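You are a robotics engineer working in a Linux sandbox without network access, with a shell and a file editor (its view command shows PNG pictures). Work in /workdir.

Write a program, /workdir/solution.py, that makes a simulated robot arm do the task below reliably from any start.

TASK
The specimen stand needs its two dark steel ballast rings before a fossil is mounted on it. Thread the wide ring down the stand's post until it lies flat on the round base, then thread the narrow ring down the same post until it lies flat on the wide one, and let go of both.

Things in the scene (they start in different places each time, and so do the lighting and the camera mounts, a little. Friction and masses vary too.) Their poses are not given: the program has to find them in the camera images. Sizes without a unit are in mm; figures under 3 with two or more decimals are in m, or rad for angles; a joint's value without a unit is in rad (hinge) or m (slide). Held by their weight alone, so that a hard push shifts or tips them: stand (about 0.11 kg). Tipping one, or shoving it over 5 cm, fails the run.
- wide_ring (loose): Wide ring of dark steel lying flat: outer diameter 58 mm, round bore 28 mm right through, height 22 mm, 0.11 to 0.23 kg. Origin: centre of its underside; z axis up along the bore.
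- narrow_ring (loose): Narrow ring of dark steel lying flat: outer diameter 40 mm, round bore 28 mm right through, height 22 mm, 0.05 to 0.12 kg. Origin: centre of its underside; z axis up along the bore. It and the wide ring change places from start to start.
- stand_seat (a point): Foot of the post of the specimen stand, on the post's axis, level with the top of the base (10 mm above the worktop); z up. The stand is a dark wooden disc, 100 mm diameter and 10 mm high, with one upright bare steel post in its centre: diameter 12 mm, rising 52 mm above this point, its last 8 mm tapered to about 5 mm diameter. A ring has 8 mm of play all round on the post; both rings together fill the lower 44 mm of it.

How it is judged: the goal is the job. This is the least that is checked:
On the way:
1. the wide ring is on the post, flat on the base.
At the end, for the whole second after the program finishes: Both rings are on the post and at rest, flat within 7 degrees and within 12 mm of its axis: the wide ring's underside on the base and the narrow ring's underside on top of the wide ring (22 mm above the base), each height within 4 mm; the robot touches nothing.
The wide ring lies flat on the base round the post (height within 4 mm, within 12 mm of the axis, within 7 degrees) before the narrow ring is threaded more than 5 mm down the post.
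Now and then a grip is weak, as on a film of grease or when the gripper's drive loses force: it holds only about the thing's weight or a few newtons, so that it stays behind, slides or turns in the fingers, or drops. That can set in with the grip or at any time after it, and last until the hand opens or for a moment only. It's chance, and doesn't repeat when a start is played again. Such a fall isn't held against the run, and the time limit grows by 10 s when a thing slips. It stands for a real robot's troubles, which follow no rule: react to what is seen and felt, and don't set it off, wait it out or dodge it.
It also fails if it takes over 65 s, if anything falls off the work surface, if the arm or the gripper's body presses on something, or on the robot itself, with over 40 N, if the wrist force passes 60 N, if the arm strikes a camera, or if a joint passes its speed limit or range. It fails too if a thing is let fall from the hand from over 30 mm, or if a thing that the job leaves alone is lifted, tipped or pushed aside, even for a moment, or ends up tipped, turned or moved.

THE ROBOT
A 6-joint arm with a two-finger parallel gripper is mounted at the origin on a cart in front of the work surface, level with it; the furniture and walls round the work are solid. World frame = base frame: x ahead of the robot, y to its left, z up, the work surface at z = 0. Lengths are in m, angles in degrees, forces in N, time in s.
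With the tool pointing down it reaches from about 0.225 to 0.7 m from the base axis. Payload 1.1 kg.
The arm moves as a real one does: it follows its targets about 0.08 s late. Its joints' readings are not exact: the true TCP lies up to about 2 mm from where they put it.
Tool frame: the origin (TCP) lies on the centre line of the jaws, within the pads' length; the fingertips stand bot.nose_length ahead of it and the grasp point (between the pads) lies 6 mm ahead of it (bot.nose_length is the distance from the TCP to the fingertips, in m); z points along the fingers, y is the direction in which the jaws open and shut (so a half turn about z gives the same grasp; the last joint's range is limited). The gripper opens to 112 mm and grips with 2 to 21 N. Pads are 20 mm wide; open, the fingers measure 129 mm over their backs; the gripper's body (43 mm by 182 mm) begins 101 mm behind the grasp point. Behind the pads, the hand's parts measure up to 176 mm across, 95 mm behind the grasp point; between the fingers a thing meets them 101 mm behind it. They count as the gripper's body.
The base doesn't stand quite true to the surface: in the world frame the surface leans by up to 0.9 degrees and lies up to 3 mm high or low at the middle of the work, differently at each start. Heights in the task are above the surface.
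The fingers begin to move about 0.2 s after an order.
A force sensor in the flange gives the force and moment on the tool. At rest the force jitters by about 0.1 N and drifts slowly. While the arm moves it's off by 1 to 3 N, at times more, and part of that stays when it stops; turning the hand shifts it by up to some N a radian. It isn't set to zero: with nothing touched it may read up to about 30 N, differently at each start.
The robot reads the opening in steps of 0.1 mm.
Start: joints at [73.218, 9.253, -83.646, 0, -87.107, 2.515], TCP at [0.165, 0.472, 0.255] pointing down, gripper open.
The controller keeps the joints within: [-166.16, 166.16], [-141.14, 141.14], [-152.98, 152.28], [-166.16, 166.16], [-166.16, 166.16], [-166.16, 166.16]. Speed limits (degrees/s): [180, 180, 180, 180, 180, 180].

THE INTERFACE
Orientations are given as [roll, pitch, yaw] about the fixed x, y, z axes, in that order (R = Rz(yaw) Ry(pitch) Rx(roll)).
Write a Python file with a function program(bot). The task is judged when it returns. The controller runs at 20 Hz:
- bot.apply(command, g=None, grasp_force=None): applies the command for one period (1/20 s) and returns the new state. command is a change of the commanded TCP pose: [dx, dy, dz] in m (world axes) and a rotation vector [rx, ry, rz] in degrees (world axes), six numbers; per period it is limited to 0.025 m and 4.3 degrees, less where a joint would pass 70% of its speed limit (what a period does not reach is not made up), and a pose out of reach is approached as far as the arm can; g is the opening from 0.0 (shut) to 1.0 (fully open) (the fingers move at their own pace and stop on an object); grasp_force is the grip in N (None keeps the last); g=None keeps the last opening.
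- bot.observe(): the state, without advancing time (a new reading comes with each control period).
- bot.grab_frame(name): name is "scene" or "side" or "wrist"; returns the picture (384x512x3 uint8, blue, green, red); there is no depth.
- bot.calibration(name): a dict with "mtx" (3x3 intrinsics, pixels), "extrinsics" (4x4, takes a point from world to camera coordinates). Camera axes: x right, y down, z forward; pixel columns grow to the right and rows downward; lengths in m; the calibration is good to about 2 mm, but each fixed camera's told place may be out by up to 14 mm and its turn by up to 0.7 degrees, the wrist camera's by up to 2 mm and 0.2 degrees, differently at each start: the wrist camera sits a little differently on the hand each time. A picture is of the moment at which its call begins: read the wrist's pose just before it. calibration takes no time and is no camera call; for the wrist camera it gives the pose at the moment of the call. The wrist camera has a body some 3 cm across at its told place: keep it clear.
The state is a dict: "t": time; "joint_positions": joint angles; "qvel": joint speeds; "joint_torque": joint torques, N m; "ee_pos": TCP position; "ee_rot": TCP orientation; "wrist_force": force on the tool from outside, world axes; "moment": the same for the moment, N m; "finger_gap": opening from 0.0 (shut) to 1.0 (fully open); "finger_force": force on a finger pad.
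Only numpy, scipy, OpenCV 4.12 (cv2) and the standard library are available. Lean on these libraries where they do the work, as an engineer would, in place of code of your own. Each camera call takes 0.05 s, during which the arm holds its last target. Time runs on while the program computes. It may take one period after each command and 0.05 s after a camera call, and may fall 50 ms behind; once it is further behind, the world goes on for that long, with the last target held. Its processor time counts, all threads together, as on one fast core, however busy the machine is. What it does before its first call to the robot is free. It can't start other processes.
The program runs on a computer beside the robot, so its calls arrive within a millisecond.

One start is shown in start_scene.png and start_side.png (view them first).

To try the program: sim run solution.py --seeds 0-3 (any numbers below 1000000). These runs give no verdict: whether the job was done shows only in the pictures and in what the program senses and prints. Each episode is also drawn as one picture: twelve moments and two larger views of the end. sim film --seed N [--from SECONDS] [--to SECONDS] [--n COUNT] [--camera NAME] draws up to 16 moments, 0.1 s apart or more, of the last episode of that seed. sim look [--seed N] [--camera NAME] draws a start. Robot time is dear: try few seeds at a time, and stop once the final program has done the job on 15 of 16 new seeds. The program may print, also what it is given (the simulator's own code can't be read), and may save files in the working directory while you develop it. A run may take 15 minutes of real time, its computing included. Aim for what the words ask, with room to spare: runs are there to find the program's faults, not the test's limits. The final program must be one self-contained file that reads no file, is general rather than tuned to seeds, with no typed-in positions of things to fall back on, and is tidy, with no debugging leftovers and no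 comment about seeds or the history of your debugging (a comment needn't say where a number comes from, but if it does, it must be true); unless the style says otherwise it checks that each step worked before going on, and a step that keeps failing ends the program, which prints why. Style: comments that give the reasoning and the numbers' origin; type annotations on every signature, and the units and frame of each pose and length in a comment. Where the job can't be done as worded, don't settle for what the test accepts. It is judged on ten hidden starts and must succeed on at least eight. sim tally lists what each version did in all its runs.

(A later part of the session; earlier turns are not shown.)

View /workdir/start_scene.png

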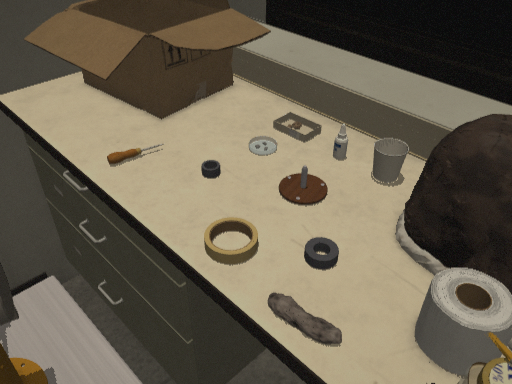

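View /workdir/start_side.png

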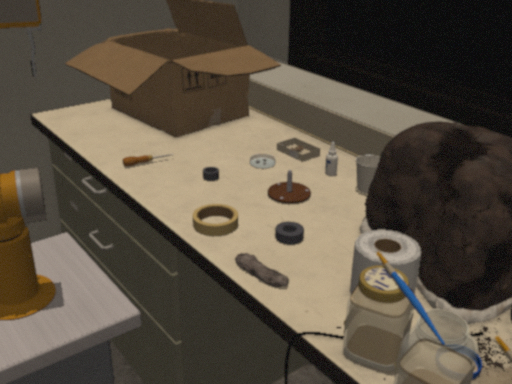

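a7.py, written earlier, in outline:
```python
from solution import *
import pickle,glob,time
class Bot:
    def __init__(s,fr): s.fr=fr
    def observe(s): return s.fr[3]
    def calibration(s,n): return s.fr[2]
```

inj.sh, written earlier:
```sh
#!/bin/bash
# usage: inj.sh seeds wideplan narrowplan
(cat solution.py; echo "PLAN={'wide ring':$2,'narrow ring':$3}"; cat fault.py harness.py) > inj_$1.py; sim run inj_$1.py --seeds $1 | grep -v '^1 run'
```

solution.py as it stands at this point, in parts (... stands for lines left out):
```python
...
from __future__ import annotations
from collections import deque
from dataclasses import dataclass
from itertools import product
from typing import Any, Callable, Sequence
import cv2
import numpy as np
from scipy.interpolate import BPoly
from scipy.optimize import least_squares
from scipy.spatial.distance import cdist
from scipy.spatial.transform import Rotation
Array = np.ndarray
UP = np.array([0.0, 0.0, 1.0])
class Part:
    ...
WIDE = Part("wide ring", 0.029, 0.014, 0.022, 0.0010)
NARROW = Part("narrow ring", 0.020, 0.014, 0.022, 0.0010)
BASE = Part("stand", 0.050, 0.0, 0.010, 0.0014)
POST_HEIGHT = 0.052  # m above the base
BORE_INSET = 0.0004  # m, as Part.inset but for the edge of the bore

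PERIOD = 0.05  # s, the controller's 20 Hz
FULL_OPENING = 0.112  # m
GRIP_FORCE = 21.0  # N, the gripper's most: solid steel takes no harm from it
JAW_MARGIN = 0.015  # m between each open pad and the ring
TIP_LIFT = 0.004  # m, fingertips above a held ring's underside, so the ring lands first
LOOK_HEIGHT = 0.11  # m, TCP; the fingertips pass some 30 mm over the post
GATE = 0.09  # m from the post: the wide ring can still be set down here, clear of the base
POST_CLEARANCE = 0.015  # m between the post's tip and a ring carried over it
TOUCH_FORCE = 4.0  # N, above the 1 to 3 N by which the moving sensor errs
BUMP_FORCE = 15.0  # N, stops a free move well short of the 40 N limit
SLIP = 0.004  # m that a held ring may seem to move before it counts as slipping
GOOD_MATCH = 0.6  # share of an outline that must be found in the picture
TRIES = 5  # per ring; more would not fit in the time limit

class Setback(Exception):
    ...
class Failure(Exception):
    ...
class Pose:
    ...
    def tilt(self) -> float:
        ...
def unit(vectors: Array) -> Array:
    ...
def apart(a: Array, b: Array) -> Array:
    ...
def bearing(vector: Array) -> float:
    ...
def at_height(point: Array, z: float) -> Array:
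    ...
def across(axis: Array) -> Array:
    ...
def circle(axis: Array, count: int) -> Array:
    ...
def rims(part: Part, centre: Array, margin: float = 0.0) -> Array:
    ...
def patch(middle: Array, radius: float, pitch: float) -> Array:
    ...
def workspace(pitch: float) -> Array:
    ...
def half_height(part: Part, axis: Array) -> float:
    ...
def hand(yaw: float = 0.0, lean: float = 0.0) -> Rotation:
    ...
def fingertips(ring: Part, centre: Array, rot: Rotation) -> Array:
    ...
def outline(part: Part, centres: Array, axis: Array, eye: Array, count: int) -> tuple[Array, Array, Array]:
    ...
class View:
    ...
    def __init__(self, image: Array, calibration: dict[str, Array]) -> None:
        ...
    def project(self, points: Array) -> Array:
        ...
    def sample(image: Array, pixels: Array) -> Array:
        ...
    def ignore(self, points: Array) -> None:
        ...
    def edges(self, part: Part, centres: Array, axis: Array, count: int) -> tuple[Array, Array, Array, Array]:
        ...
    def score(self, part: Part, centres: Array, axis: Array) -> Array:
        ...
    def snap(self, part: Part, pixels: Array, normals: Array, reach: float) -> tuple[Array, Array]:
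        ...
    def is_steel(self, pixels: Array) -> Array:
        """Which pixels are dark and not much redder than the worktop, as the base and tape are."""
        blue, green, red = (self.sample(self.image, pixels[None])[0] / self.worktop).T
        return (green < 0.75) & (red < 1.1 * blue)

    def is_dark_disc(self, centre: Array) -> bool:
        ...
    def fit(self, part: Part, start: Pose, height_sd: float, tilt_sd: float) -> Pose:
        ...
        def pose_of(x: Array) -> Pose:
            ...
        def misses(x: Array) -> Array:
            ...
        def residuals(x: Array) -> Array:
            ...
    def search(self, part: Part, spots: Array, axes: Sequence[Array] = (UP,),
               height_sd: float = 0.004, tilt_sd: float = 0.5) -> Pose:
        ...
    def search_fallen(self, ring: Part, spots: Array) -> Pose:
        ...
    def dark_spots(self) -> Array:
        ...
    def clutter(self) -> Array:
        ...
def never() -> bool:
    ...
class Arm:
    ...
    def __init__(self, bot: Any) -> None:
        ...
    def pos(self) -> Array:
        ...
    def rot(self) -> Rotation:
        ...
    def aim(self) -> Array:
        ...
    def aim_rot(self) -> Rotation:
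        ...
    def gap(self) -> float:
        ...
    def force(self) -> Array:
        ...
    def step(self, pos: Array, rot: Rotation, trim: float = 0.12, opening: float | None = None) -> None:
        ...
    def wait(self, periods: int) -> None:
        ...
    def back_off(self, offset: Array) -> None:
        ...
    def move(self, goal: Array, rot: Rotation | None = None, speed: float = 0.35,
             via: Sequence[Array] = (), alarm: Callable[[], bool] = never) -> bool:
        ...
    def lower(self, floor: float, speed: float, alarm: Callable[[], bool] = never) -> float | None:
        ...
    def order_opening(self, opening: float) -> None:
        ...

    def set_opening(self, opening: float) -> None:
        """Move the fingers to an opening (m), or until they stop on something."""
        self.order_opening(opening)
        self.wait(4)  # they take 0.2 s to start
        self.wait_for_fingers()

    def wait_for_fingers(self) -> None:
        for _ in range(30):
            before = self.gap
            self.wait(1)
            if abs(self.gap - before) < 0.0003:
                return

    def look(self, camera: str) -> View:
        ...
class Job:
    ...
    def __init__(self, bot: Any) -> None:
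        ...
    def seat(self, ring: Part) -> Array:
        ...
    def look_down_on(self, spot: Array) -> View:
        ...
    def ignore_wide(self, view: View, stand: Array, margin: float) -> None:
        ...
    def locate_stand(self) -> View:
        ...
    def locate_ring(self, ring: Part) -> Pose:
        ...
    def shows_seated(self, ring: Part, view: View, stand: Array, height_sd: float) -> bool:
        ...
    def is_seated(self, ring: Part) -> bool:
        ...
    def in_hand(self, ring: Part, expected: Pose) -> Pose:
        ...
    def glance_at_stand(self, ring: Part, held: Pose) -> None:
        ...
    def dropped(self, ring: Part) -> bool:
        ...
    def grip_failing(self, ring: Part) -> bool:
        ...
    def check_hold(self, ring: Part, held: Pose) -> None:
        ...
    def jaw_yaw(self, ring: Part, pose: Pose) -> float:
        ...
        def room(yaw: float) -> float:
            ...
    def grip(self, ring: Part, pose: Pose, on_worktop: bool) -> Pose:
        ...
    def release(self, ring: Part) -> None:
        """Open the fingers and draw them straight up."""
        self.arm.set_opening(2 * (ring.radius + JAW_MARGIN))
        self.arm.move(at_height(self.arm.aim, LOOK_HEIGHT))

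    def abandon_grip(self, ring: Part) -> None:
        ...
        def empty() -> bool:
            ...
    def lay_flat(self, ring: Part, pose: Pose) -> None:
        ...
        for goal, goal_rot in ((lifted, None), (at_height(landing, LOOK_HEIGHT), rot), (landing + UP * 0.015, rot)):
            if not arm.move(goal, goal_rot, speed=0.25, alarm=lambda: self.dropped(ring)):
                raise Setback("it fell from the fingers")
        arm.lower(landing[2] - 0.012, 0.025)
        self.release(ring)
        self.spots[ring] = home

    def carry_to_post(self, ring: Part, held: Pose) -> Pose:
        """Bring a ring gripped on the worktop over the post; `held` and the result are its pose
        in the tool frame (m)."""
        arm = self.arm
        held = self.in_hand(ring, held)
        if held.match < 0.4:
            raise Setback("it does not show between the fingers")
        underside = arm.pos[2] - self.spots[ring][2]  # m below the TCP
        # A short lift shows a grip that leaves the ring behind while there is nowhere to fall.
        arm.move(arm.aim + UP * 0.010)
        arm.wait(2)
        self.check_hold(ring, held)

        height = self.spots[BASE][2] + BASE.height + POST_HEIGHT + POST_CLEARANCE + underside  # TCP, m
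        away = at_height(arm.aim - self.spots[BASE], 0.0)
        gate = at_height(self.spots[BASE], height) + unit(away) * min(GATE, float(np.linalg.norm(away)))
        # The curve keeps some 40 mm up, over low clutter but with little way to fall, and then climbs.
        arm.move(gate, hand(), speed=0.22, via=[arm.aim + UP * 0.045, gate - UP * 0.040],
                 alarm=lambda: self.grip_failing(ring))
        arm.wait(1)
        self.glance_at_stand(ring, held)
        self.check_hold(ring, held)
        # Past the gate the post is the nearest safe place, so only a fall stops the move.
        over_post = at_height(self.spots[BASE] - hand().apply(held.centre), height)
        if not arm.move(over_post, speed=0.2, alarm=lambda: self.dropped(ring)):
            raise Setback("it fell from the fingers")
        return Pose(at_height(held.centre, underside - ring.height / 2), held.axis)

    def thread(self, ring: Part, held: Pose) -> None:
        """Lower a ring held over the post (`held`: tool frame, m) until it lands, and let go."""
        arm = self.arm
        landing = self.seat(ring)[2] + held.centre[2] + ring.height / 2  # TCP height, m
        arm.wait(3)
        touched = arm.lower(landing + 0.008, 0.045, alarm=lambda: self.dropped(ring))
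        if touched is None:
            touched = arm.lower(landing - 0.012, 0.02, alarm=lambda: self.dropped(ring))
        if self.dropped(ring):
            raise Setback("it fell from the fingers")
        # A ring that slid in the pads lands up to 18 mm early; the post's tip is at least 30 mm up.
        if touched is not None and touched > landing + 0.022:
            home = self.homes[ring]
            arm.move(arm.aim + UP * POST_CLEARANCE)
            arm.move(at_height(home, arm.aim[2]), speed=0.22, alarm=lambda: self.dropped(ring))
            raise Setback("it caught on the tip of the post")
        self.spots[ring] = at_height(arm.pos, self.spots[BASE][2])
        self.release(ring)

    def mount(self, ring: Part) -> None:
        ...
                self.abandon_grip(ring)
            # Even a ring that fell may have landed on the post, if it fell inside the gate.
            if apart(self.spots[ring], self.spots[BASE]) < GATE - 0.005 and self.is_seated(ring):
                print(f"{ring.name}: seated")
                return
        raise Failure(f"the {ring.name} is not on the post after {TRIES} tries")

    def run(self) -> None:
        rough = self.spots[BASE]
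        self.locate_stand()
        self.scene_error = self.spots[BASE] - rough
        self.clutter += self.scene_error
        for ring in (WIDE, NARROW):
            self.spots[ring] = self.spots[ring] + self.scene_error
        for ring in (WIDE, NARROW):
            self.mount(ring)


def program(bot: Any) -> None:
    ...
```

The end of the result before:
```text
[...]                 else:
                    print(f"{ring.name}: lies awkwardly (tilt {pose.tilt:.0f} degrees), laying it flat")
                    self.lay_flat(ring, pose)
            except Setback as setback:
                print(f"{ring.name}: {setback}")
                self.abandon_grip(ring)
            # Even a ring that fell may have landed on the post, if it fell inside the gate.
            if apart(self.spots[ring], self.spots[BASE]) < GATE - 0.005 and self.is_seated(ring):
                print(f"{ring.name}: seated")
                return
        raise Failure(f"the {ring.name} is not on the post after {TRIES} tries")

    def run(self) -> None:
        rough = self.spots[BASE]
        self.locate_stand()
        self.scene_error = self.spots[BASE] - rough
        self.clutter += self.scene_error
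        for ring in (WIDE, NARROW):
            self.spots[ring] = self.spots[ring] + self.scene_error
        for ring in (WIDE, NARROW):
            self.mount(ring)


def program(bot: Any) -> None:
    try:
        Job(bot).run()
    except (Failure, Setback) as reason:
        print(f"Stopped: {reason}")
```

```bash
cd /workdir; python3 - <<'E'
s=open('solution.py').read()
def rep(a,b):
    global s
    assert s.count(a)==1,a
    s=s.replace(a,b)
rep('''"""Which pixels are dark and not much redder than the worktop, as the base and tape are."""''','''"""Which pixels are dark and grey; the base and the tape roll are redder than the worktop."""''')
rep('''    def carry_to_post(self, ring: Part, held: Pose) -> Pose:
        """Bring a ring gripped on the worktop over the post; `held` and the result are its pose
        in the tool frame (m)."""''','''    def carry_to_post(self, ring: Part, held: Pose) -> float:
        """Bring a ring gripped on the worktop (`held`: tool frame, m) over the post. Returns how
        far its underside hangs below the TCP, m."""''')
rep("        return Pose(at_height(held.centre, underside - ring.height / 2), held.axis)\n","        return underside\n")
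rep('''    def thread(self, ring: Part, held: Pose) -> None:
        """Lower a ring held over the post (`held`: tool frame, m) until it lands, and let go."""''','''    def thread(self, ring: Part, underside: float) -> None:
        """Lower a ring held over the post, `underside` m below the TCP, until it lands, and let go."""''')
rep("self.seat(ring)[2] + held.centre[2] + ring.height / 2  #","self.seat(ring)[2] + underside  #")
rep('''    def run(self) -> None:
''','''    def run(self) -> None:
        """The stand comes first: where it really is corrects the scene camera's other estimates."""
''')
rep('''    def wait_for_fingers(self) -> None:
''','''    def wait_for_fingers(self) -> None:
        """Until the gap stops changing; 1.5 s is more than their whole travel takes."""
''')
open('solution.py','w').write(s)
E
(cat solution.py; echo "PLAN={}"; cat fault.py misc.py harness.py) > i3.py
./inj.sh 15 "('down',.085,4)" "('gate',.05,4)" > o1 & ./inj.sh 16 "('gate',.05,4)" "('down',.095,4)" > o2 & sim run i3.py --seeds 11 > o3 & wait; cat o1 o2 o3 | grep -v glance
```

```text
seed 15: ran (35.92 s, 0.37 s of it while the program computed)
  peaks (forces smoothed over 0.04 s; joint_speed as a share of its limit): {'wrist_N': 5.2, 'joint_speed': 0.38}
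  printed:
       t 4.3 ring from post [-98. 126.  13.] tilt 0 match 1.0
       fault at 9.65 0.002
    wide ring: it fell from the fingers
    wide ring: seated
       t 12.8 stand [594.4  60.2  -1. ]
       t 14.1 ring from post [-114. -180.   10.] tilt 1 match 1.0
       fault at 18.45 0.09
    narrow ring: it fell from the fingers
       t 23.4 ring from post [-41. -64.  11.] tilt 1 match 0.98
    narrow ring: seated
       t 34.5 stand [594.3  60.3  -1.2]
    d/r_1799226232_3517.pkl
seed 15 drawn, picture: /workdir/pics/film_42_15.png
seed 16: ran (46.32 s, 0.32 s of it while the program computed)
  peaks (forces smoothed over 0.04 s; joint_speed as a share of its limit): {'wrist_N': 8.53, 'joint_speed': 0.36}
  printed:
       t 4.5 ring from post [-137. -147.   12.] tilt 0 match 0.93
       fault at 8.75 0.092
    wide ring: it fell from the fingers
       t 12.9 ring from post [-42. -47.  20.] tilt 0 match 0.92
    wide ring: lies awkwardly (tilt 0 degrees), laying it flat
       t 20.5 ring from post [-138. -146.   13.] tilt 0 match 1.0
    wide ring: seated
       t 29.6 stand [583.   11.    3.3]
       t 30.8 ring from post [-83. 160.  11.] tilt 1 match 0.95
    narrow ring: the grip sank to 2 N
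       t 36.4 ring from post [-82. 161.  11.] tilt 1 match 0.87
       fault at 41.67 0.003
    narrow ring: it fell from the fingers
    narrow ring: seated
       t 45.0 stand [581.   13.2   3.3]
    d/r_1799226254_8469.pkl
seed 16 drawn, picture: /workdir/pics/film_44_16.png
seed 11: ran (51.23 s, 0.28 s of it while the program computed)
  peaks (forces smoothed over 0.04 s; joint_speed as a share of its limit): {'wrist_N': 11.06, 'joint_speed': 0.5}
  printed:
       t 4.3 ring from post [-95. 242.   9.] tilt 0 match 0.98
    wide ring: the grip sank to 3 N
       t 11.7 ring from post [-51. 119.  10.] tilt 0 match 0.98
    wide ring: it slid 4 mm and turned 1 degrees in the fingers
       t 19.4 ring from post [-38.  79.  10.] tilt 0 match 0.98
    wide ring: seated
       t 29.4 stand [553.8   5.8  -3.8]
       t 30.6 ring from post [ -35. -157.   12.] tilt 1 match 1.0
    narrow ring: it caught on the tip of the post
       t 41.2 ring from post [ -56. -158.   12.] tilt 1 match 0.98
    narrow ring: seated
       t 49.9 stand [553.8   5.7  -3.7]
    d/r_1799226267_9286.pkl
seed 11 drawn, picture: /workdir/pics/film_43_11.png
1 run
```

```bash
cd /workdir; cat o3; cat > a16.py <<'E'
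from a7 import *
D,S=pickle.load(open('d/r_1799226267_9286.pkl','rb')); J=Job(Bot(D[0])); ims=[]
for d in D:
    if d[0]=='wrist' and 9<d[3]['t']<30:
        J.arm.bot.fr=d; g=d[3]['finger_gap']*112; v=J.arm.look('wrist'); b=v.search(BASE,patch(np.array([.55,.012,-.0037]),.03,.004),height_sd=.001)
        p=J.in_hand(WIDE,Pose(np.array([0,0,.010]),-UP)) if g<60 else None
        print(round(d[3]['t'],1),d[3]['ee_pos']*1000,d[3]['ee_rot'][2].round(),round(g,1),round(d[3]['finger_force']),'stand',b.centre*1000,round(b.match,2),p and (p.centre*1000,round(p.match,2)))
        ims.append(d[1][80:340,150:512])
ims+=[ims[0]*0]*12
cv2.imwrite('m.png',np.vstack([np.hstack(ims[4*i:4*i+4]) for i in range(3)]))
for s in S[::2]:
    if 19<s['t']<25: print(round(s['t'],1),s['ee_pos']*1000,s['ee_rot'][2].round(),round(s['finger_gap']*112),s['wrist_force'])
E
python3 a16.py
```

View /workdir/m.png

```text
seed 11: ran (51.23 s, 0.28 s of it while the program computed)
  peaks (forces smoothed over 0.04 s; joint_speed as a share of its limit): {'wrist_N': 11.06, 'joint_speed': 0.5}
  printed:
       t 4.3 ring from post [-95. 242.   9.] tilt 0 match 0.98
       glance [ 0.8 -0.6  0. ]
    wide ring: the grip sank to 3 N
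       t 11.7 ring from post [-51. 119.  10.] tilt 0 match 0.98
       glance [-0.3  0.9  0. ]
    wide ring: it slid 4 mm and turned 1 degrees in the fingers
       t 19.4 ring from post [-38.  79.  10.] tilt 0 match 0.98
       glance [  6.1 -12.3   0. ]
    wide ring: seated
       t 29.4 stand [553.8   5.8  -3.8]
       t 30.6 ring from post [ -35. -157.   12.] tilt 1 match 1.0
       glance [-0.4 -0.8  0. ]
    narrow ring: it caught on the tip of the post
       t 41.2 ring from post [ -56. -158.   12.] tilt 1 match 0.98
       glance [-16.9  -0.    0. ]
    narrow ring: seated
       t 49.9 stand [553.8   5.7  -3.7]
    d/r_1799226267_9286.pkl
seed 11 drawn, picture: /workdir/pics/film_43_11.png
1 run
11.7 [466.6 127.9 109.7] 0.0 111.9 0 stand [547.7  18.9   0.7] 0.98 None
14.3 [498.9 137.   18.5] 8.0 58.3 21 stand [548.5  18.2   1. ] 0.8 (array([-1.1,  1.8, 13.6]), 0.94)
14.7 [498.7 136.6  28.3] 8.0 58.3 21 stand [548.5  18.2   0.8] 0.82 (array([-1.1,  1.9, 13.7]), 0.96)
15.4 [513.7  98.7  94.5] -0.0 56.6 18 stand [548.   18.6   0.9] 0.98 (array([-2.2,  1.9, 17.9]), 1.0)
15.5 [514.1  99.   95.6] -0.0 56.6 18 stand [548.   18.5   0.6] 0.98 (array([-2.2,  1.8, 17.8]), 1.0)
19.4 [480.5  87.5 109.4] 0.0 111.9 0 stand [553.7   6.3   0.7] 0.98 None
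23.2 [511.8  98.8  18.8] -40.0 57.2 21 stand [553.5   7.9   0.5] 0.96 (array([-2.8,  2. , 14.2]), 0.88)
23.6 [511.5  98.8  28.2] -40.0 57.2 21 stand [553.7   7.9   0.6] 1.0 (array([-2.7,  2. , 14.1]), 0.92)
24.6 [510.4  98.5  95.2] -1.0 57.2 21 stand [554.1   6.2   1.1] 0.95 (array([-2.7,  1.9, 14.1]), 0.96)
24.6 [510.6  98.5  95.9] -1.0 57.2 21 stand [554.    6.1   0.7] 0.98 (array([-2.6,  1.9, 13.9]), 0.96)
29.4 [520.8  -7.8 109.6] -0.0 111.9 0 stand [553.8   5.7   1.3] 0.98 None
19.1 [496.1  95.3 110.1] 0.0 103 [-10.9   7.7  -7.2]
19.2 [484.2  90.7 110.1] 0.0 111 [-12.5   7.4  -6.7]
19.3 [480.7  88.1 109.8] 0.0 112 [-10.9   7.7  -6.7]
19.4 [480.5  87.5 109.4] 0.0 112 [-11.    7.7  -7.3]
19.6 [480.6  87.1 109.2] 0.0 112 [-11.1   7.4  -6.9]
19.6 [480.9  87.2 109. ] -1.0 112 [-10.9   7.1  -7.2]
19.8 [485.3  88.2 108.9] -4.0 104 [-11.    7.4  -7.8]
19.9 [492.1  90.5 108.1] -10.0 92 [-11.2   7.2  -8. ]
19.9 [499.1  93.1 105.9] -16.0 88 [-11.3   7.6  -7.3]
20.1 [505.5  95.5 102.1] -22.0 88 [-11.    7.7  -6.4]
20.1 [508.4  96.8  97.1] -29.0 88 [-10.2   8.2  -6.8]
20.2 [509.8  97.5  92.4] -34.0 88 [-10.8   9.   -6.3]
20.4 [511.2  98.   89.8] -37.0 88 [-10.9   8.2  -6.6]
20.4 [511.1  98.2  88.8] -38.0 88 [-10.8   7.8  -7.2]
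20.6 [510.9  98.6  87.2] -39.0 88 [-11.    8.   -6.2]
20.6 [510.6  98.9  81.7] -39.0 88 [-11.1   8.   -7.1]
20.8 [509.7  98.8  75.8] -39.0 88 [-10.9   8.3  -7.3]
20.9 [509.2  98.7  70.5] -39.0 88 [-10.8   8.   -6.8]
20.9 [509.1  98.7  65.5] -39.0 88 [-11.3   8.6  -6.8]
21.1 [509.1  98.7  60.6] -39.0 88 [-11.3   8.6  -6.7]
21.1 [509.2  98.6  55.8] -39.0 88 [-10.3   8.1  -6.3]
21.2 [509.3  98.6  51. ] -39.0 88 [-10.3   8.9  -6.8]
21.4 [509.4  98.6  46.1] -39.0 88 [-10.7   8.4  -7. ]
21.4 [509.5  98.4  41.2] -39.0 88 [-10.7   8.2  -6.5]
21.6 [509.6  98.   36.3] -40.0 88 [-11.1   8.3  -7.1]
21.6 [509.7  97.8  31.3] -40.0 88 [-10.8   9.1  -7.3]
21.8 [509.4  97.6  27.2] -40.0 88 [-10.8   8.7  -6.9]
21.9 [509.6  97.6  25.1] -40.0 88 [-11.3   8.1  -6.8]
21.9 [510.   97.7  23.3] -40.0 88 [-11.1   8.6  -6.8]
22.1 [510.   97.7  21.2] -40.0 88 [-10.6   8.8  -7.1]
22.1 [509.9  97.7  19.2] -40.0 88 [-10.5   8.2  -6.7]
22.2 [509.9  97.7  17.1] -40.0 88 [-10.3   8.4  -7.4]
22.4 [509.8  97.7  15.1] -40.0 88 [-10.6   8.6  -6.8]
22.4 [509.8  97.7  13.4] -40.0 88 [-9.9  8.4 -6. ]
22.6 [509.9  97.7  13.3] -40.0 88 [-10.6   8.7  -1.7]
22.6 [509.2  97.5  13.6] -40.0 88 [-10.2   8.2  -7.2]
22.8 [506.7  97.   14.6] -40.0 88 [-10.6   8.3  -7.3]
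22.9 [507.   97.2  15.5] -40.0 88 [-10.2   8.1  -7.1]
22.9 [508.5  97.8  16.8] -40.0 85 [-10.4   8.4  -6.9]
23.1 [510.2  98.3  18.1] -40.0 73 [-11.6   8.3  -7.3]
23.1 [511.4  98.7  18.7] -40.0 60 [-10.6   8.2  -7.1]
23.2 [511.8  98.8  18.8] -40.0 57 [-10.8   8.3  -7.3]
23.4 [510.4  98.5  19. ] -40.0 57 [-10.7   8.9  -9.3]
23.5 [508.1  98.   23.3] -40.0 57 [-11.1   8.6  -9.2]
23.6 [510.   98.4  27.7] -40.0 57 [-10.9   8.3  -8.2]
23.8 [511.1  98.7  28.3] -40.0 57 [-10.8   8.8  -8.9]
23.9 [509.9  98.4  30.9] -38.0 57 [-11.1   8.8  -9.4]
23.9 [509.   98.2  40.1] -35.0 57 [-10.5   8.6  -8.7]
24.1 [509.2  98.2  51.2] -30.0 57 [-10.3   8.2  -9.5]
24.1 [510.   98.4  60.1] -24.0 57 [-10.7   8.2  -8.8]
24.2 [510.6  98.6  67.2] -17.0 57 [-11.5   7.1  -9.2]
24.4 [510.3  98.5  74.9] -11.0 57 [-11.4   7.5  -9.5]
24.4 [509.9  98.4  84.4] -5.0 57 [-11.3   8.4  -7.8]
24.6 [510.1  98.5  92.9] -2.0 57 [-11.5   8.   -8.2]
24.8 [509.9  98.1  95.8] -1.0 57 [-11.7   7.1  -8.6]
24.9 [509.5  96.9  96.7] -1.0 57 [-12.7   7.1  -8.3]
24.9 [515.7  87.2  97.3] -1.0 57 [-12.1   7.7  -8.5]
```

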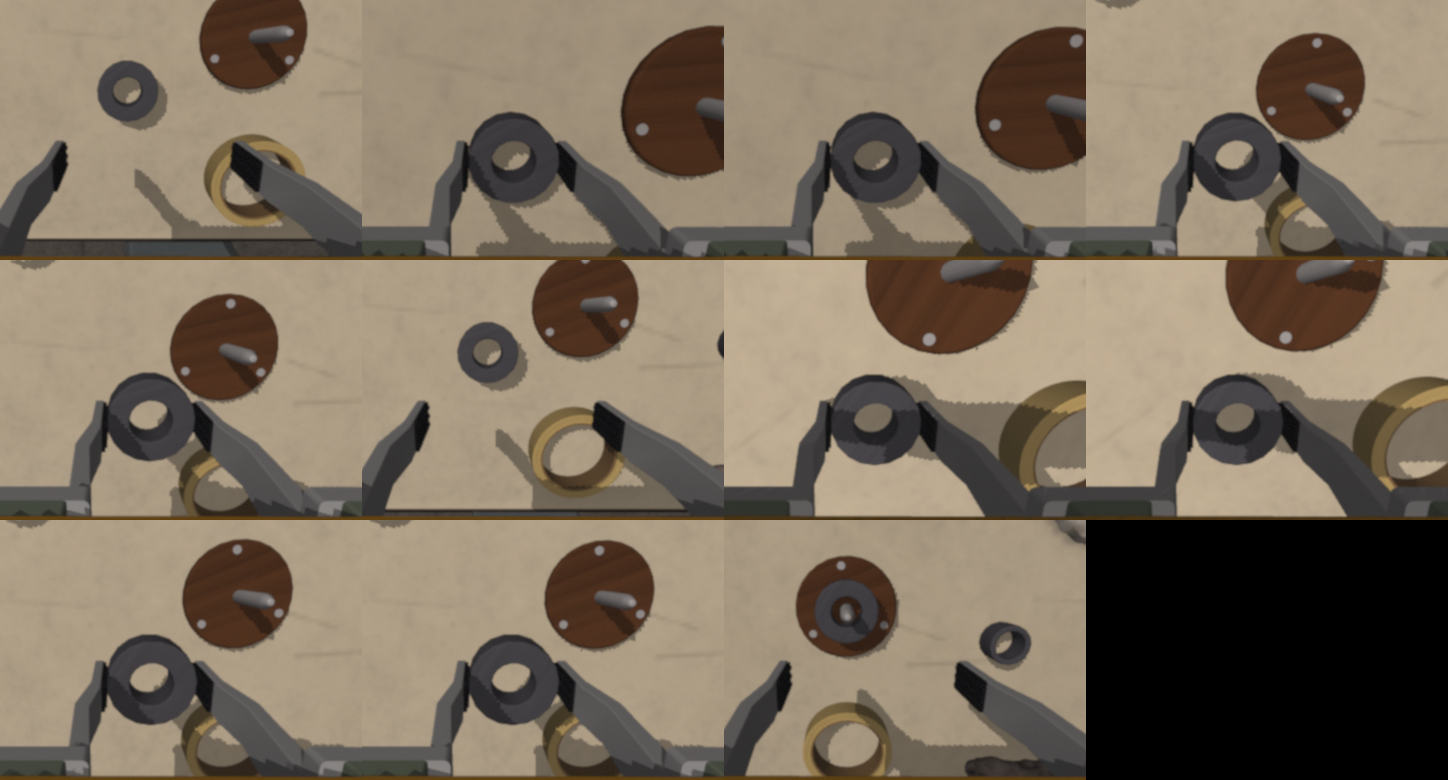

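```bash
cd /workdir; python3 - <<'E'
s=open('solution.py').read()
def rep(a,b):
    global s
    assert s.count(a)==1,a
    s=s.replace(a,b)
rep('''GATE = 0.09  # m from the post: the wide ring can still be set down here, clear of the base
''','''RELEASE_MARGIN = 0.006  # m that each pad backs off to let go: more could shove a neighbour
GATE = 0.10  # m from the post: the last place to set a ring down with the fingers clear of the base
''')
rep('''        """Open the fingers and draw them straight up."""
        self.arm.set_opening(2 * (ring.radius + JAW_MARGIN))
''','''        """Open the fingers a little and draw them straight up."""
        self.arm.set_opening(min(FULL_OPENING, max(self.arm.gap, 2 * ring.radius) + 2 * RELEASE_MARGIN))
''')
open('solution.py','w').write(s)
E
cat > gatedown.py <<'E'

_c3 = Job.check_hold
G = set()
def _once(self, ring, held):
    _c3(self, ring, held)
    if self.arm.pos[2] > .07 and ring not in G: G.add(ring); raise Setback('forced at the gate')
Job.check_hold = _once
E
(cat solution.py; echo "PLAN={}"; cat fault.py gatedown.py harness.py) > i3.py
(cat solution.py; echo "PLAN={};SIDE=['wide ring']"; cat fault.py side.py harness.py) > i2.py
sim run i3.py --seeds 11 > o1 & sim run i2.py --seeds 12 > o2 & wait; cat o1 o2
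```

```text
seed 11: ran (41.62 s, 0.32 s of it while the program computed)
  peaks (forces smoothed over 0.04 s; joint_speed as a share of its limit): {'wrist_N': 10.59, 'joint_speed': 0.37}
  printed:
       t 4.5 ring from post [-95. 242.   9.] tilt 0 match 1.0
       glance [0.3 0.2 0. ]
    wide ring: forced at the gate
       t 12.6 ring from post [-40.  90.  10.] tilt 0 match 1.0
       glance [0.2 0.1 0. ]
    wide ring: seated
       t 22.4 stand [547.7  18.3  -4. ]
       t 23.6 ring from post [ -29. -170.   12.] tilt 1 match 1.0
       glance [-0.5 -0.6  0. ]
    narrow ring: forced at the gate
       t 31.2 ring from post [ -19. -100.   12.] tilt 1 match 0.98
       glance [ 0.2 -0.2  0. ]
    narrow ring: seated
       t 40.2 stand [547.7  18.3  -3.8]
    d/r_1799226381_9286.pkl
seed 11 drawn, picture: /workdir/pics/film_45_11.png
1 run
seed 12: ran (47.41 s, 0.76 s of it while the program computed)
  peaks (forces smoothed over 0.04 s; joint_speed as a share of its limit): {'wrist_N': 6.55, 'joint_speed': 0.63}
  printed:
       t 4.2 ring from post [ -43. -204.   13.] tilt 0 match 0.92
       set on side by 13.8
       t 16.2 ring from post [ -36. -215.   26.] tilt 90 match 1.0
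    wide ring: lies awkwardly (tilt 90 degrees), laying it flat
       t 27.2 ring from post [ -49. -199.   12.] tilt 0 match 0.97
       glance [-0.6 -0.6  0. ]
    wide ring: seated
       t 36.2 stand [559.7  73.3   1.6]
       t 37.3 ring from post [-85. 119.  11.] tilt 1 match 0.98
       glance [0.1 0.8 0. ]
    narrow ring: seated
       t 46.0 stand [559.7  73.2   1.4]
    d/r_1799226386_7573.pkl
seed 12 drawn, picture: /workdir/pics/film_46_12.png
1 run
```

```bash
cd /workdir; sim run solution.py --seeds 100-107
```

```text
seed 100: ran (25.44 s, 0.54 s of it while the program computed)
  peaks (forces smoothed over 0.04 s; joint_speed as a share of its limit): {'wrist_N': 7.77, 'joint_speed': 0.33}
  printed:
    wide ring: seated
    narrow ring: seated
seed 101: ran (25.93 s, 0.33 s of it while the program computed)
  peaks (forces smoothed over 0.04 s; joint_speed as a share of its limit): {'wrist_N': 6.07, 'joint_speed': 0.25}
  printed:
    wide ring: seated
    narrow ring: seated
seed 102: ran (24.29 s, 0.34 s of it while the program computed)
  peaks (forces smoothed over 0.04 s; joint_speed as a share of its limit): {'wrist_N': 7.36, 'joint_speed': 0.26}
  printed:
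    wide ring: seated
    narrow ring: seated
seed 103: ran (24.77 s, 0.47 s of it while the program computed)
  peaks (forces smoothed over 0.04 s; joint_speed as a share of its limit): {'wrist_N': 6.28, 'joint_speed': 0.27}
  printed:
    wide ring: seated
    narrow ring: seated
seed 104: ran (25.01 s, 0.31 s of it while the program computed)
  peaks (forces smoothed over 0.04 s; joint_speed as a share of its limit): {'wrist_N': 6.05, 'joint_speed': 0.24}
  printed:
    wide ring: seated
    narrow ring: seated
seed 105: ran (25.03 s, 0.38 s of it while the program computed)
  peaks (forces smoothed over 0.04 s; joint_speed as a share of its limit): {'wrist_N': 7.3, 'joint_speed': 0.24}
  printed:
    wide ring: seated
    narrow ring: seated
seed 106: ran (25.98 s, 0.38 s of it while the program computed)
  peaks (forces smoothed over 0.04 s; joint_speed as a share of its limit): {'wrist_N': 6.69, 'joint_speed': 0.41}
  printed:
    wide ring: seated
    narrow ring: seated
seed 107: ran (24.29 s, 0.29 s of it while the program computed)
  peaks (forces smoothed over 0.04 s; joint_speed as a share of its limit): {'wrist_N': 6.41, 'joint_speed': 0.25}
  printed:
    wide ring: seated
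    narrow ring: seated
seed 100 drawn, picture: /workdir/pics/film_54_100.png
seed 101 drawn, picture: /workdir/pics/film_54_101.png
seed 102 drawn, picture: /workdir/pics/film_54_102.png
seed 103 drawn, picture: /workdir/pics/film_54_103.png
seed 104 drawn, picture: /workdir/pics/film_54_104.png
seed 105 drawn, picture: /workdir/pics/film_54_105.png
seed 106 drawn, picture: /workdir/pics/film_54_106.png
seed 107 drawn, picture: /workdir/pics/film_54_107.png
8 run
```

```bash
cd /workdir; sim run solution.py --seeds 108-115; python3 - <<'E'
import cv2,glob,numpy as np
T=[]
for s in range(100,116):
    im=cv2.imread(sorted(glob.glob(f'pics/film_*_{s}.png'))[-1])
    t=np.hstack([im[770:990,200:420],im[810:1030,770:1030]]).copy(); cv2.putText(t,str(s),(3,18),0,.6,(0,0,255),2); T.append(t)
cv2.imwrite('m.png',np.vstack([np.hstack(T[4*i:4*i+4]) for i in range(4)]))
E
```

View /workdir/m.png

```text
seed 108: ran (25.11 s, 0.51 s of it while the program computed)
  peaks (forces smoothed over 0.04 s; joint_speed as a share of its limit): {'wrist_N': 6.09, 'joint_speed': 0.25}
  printed:
    wide ring: seated
    narrow ring: seated
seed 109: ran (24.11 s, 0.26 s of it while the program computed)
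  peaks (forces smoothed over 0.04 s; joint_speed as a share of its limit): {'wrist_N': 6.94, 'joint_speed': 0.25}
  printed:
    wide ring: seated
    narrow ring: seated
seed 110: ran (26.01 s, 0.16 s of it while the program computed)
  peaks (forces smoothed over 0.04 s; joint_speed as a share of its limit): {'wrist_N': 6.91, 'joint_speed': 0.24}
  printed:
    wide ring: seated
    narrow ring: seated
seed 111: ran (24.82 s, 0.37 s of it while the program computed)
  peaks (forces smoothed over 0.04 s; joint_speed as a share of its limit): {'wrist_N': 8.11, 'joint_speed': 0.26}
  printed:
    wide ring: seated
    narrow ring: seated
seed 112: ran (24.55 s, 0.25 s of it while the program computed)
  peaks (forces smoothed over 0.04 s; joint_speed as a share of its limit): {'wrist_N': 5.75, 'joint_speed': 0.26}
  printed:
    wide ring: seated
    narrow ring: seated
seed 113: ran (25.27 s, 0.27 s of it while the program computed)
  peaks (forces smoothed over 0.04 s; joint_speed as a share of its limit): {'wrist_N': 7.99, 'joint_speed': 0.27}
  printed:
    wide ring: seated
    narrow ring: seated
seed 114: ran (25.12 s, 0.27 s of it while the program computed)
  peaks (forces smoothed over 0.04 s; joint_speed as a share of its limit): {'wrist_N': 5.02, 'joint_speed': 0.25}
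  printed:
    wide ring: seated
    narrow ring: seated
seed 115: ran (24.77 s, 0.27 s of it while the program computed)
  peaks (forces smoothed over 0.04 s; joint_speed as a share of its limit): {'wrist_N': 7.91, 'joint_speed': 0.25}
  printed:
    wide ring: seated
    narrow ring: seated
seed 108 drawn, picture: /workdir/pics/film_62_108.png
seed 109 drawn, picture: /workdir/pics/film_62_109.png
seed 110 drawn, picture: /workdir/pics/film_62_110.png
seed 111 drawn, picture: /workdir/pics/film_62_111.png
seed 112 drawn, picture: /workdir/pics/film_62_112.png
seed 113 drawn, picture: /workdir/pics/film_62_113.png
seed 114 drawn, picture: /workdir/pics/film_62_114.png
seed 115 drawn, picture: /workdir/pics/film_62_115.png
8 run
```

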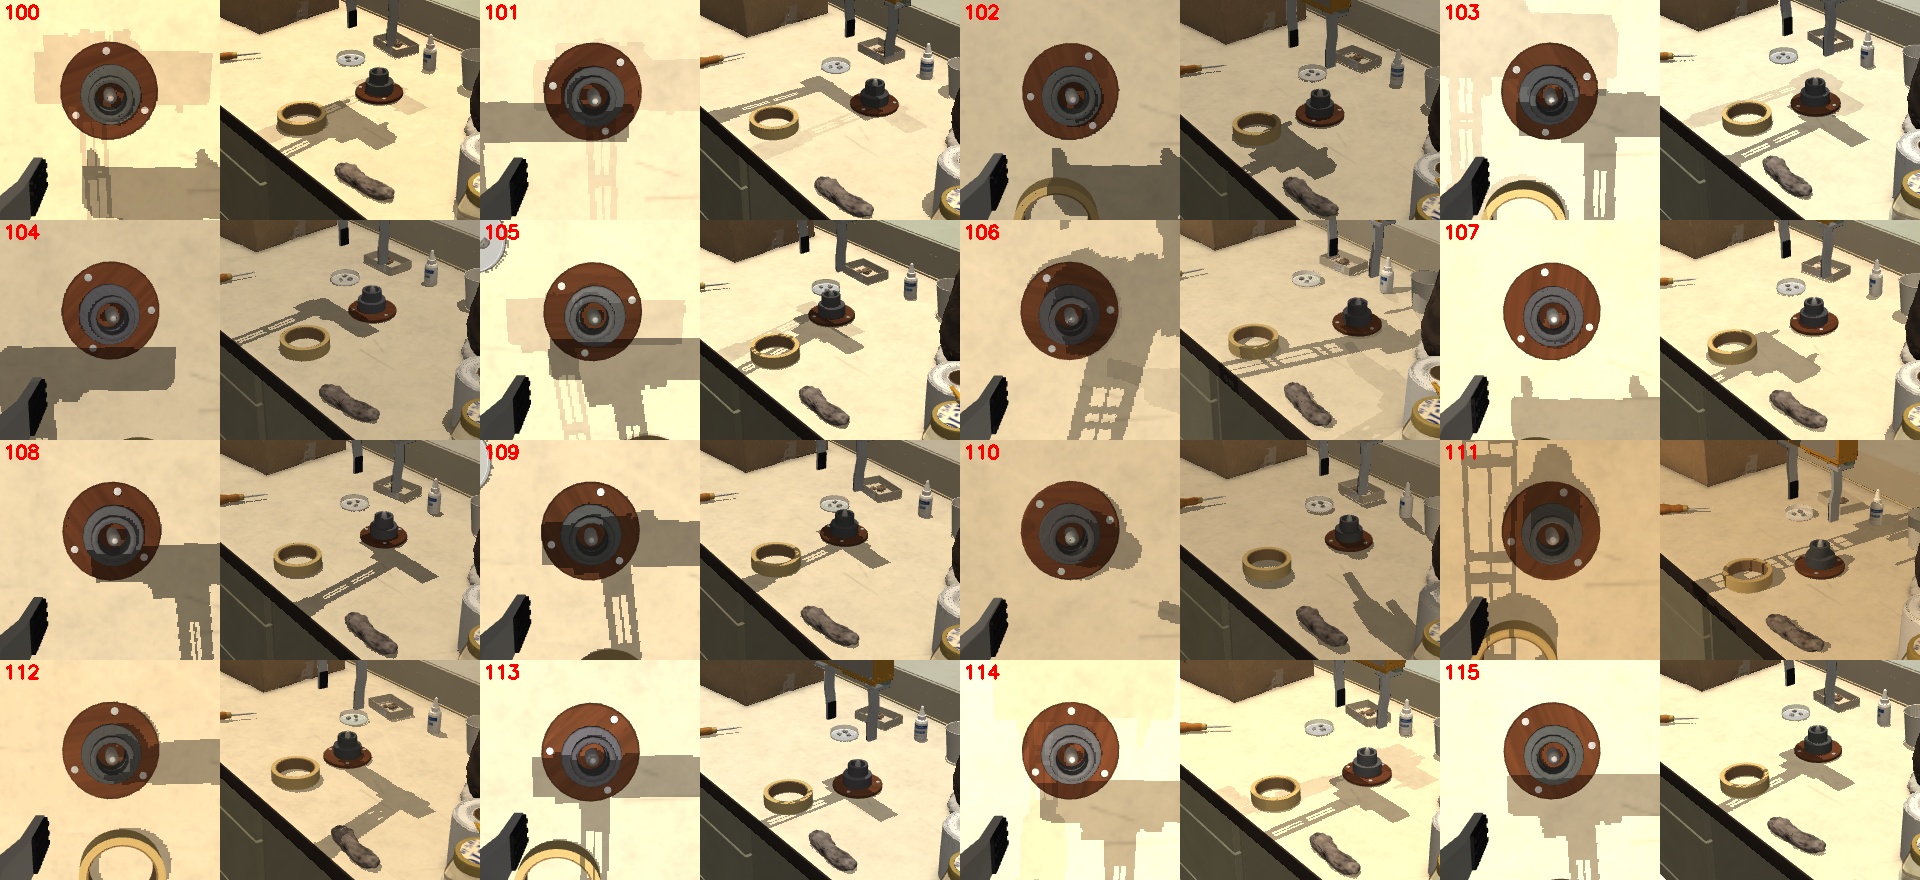

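```bash
cd /workdir; sim tally | cut -c1-220; python3 - <<'E'
import ast
for n in ast.walk(ast.parse(open('solution.py').read())):
    if isinstance(n,ast.FunctionDef) and (n.returns is None or any(a.annotation is None and a.arg!='self' for a in n.args.args)): print('unannotated',n.name)
E
mkdir -p /tmp/dev && for f in *; do case $f in solution.py|start_*|pics) ;; *) mv "$f" /tmp/dev/;; esac; done; ls; wc -l solution.py
```

```text
versions 1-12: 34 runs
version 13, inj_17.py: 1 runs, on seeds 17; peak wrist force 7 N, highest fall 26 mm, largest shift of a thing to be left alone 0 mm
version 14, inj_18.py: 1 runs, on seeds 18; peak wrist force 5 N, highest fall 44 mm, largest shift of a thing to be left alone 0 mm
version 15, inj_16.py: 1 runs, on seeds 16; peak wrist force 7 N, highest fall 37 mm, largest shift of a thing to be left alone 0 mm
version 16, i1.py: 2 runs, on seeds 12-13; peak wrist force 8 N, highest fall 0 mm, largest shift of a thing to be left alone 0 mm
version 17, i2.py: 1 runs, on seeds 12; peak wrist force 6 N, highest fall 2 mm, largest shift of a thing to be left alone 0 mm
version 18, i3.py: 1 runs, on seeds 14; peak wrist force 9 N, highest fall 0 mm, largest shift of a thing to be left alone 0 mm
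version 19, inj_15.py: 1 runs, on seeds 15; peak wrist force 5 N, highest fall 44 mm, largest shift of a thing to be left alone 0 mm
version 20, inj_16.py: 1 runs, on seeds 16; peak wrist force 8 N, highest fall 42 mm, largest shift of a thing to be left alone 0 mm
version 21, i3.py: 1 runs, on seeds 11; peak wrist force 11 N, highest fall 0 mm, largest shift of a thing to be left alone 0 mm
version 22, i3.py: 1 runs, on seeds 11; peak wrist force 11 N, highest fall 0 mm, largest shift of a thing to be left alone 0 mm
version 23, i2.py: 1 runs, on seeds 12; peak wrist force 6 N, highest fall 4 mm, largest shift of a thing to be left alone 0 mm
version 24, solution.py as it stands: 16 runs, on seeds 100-115; peak wrist force 8 N, highest fall 0 mm, largest shift of a thing to be left alone 0 mm
pics
solution.py
start_scene.png
start_side.png
801 solution.py
```

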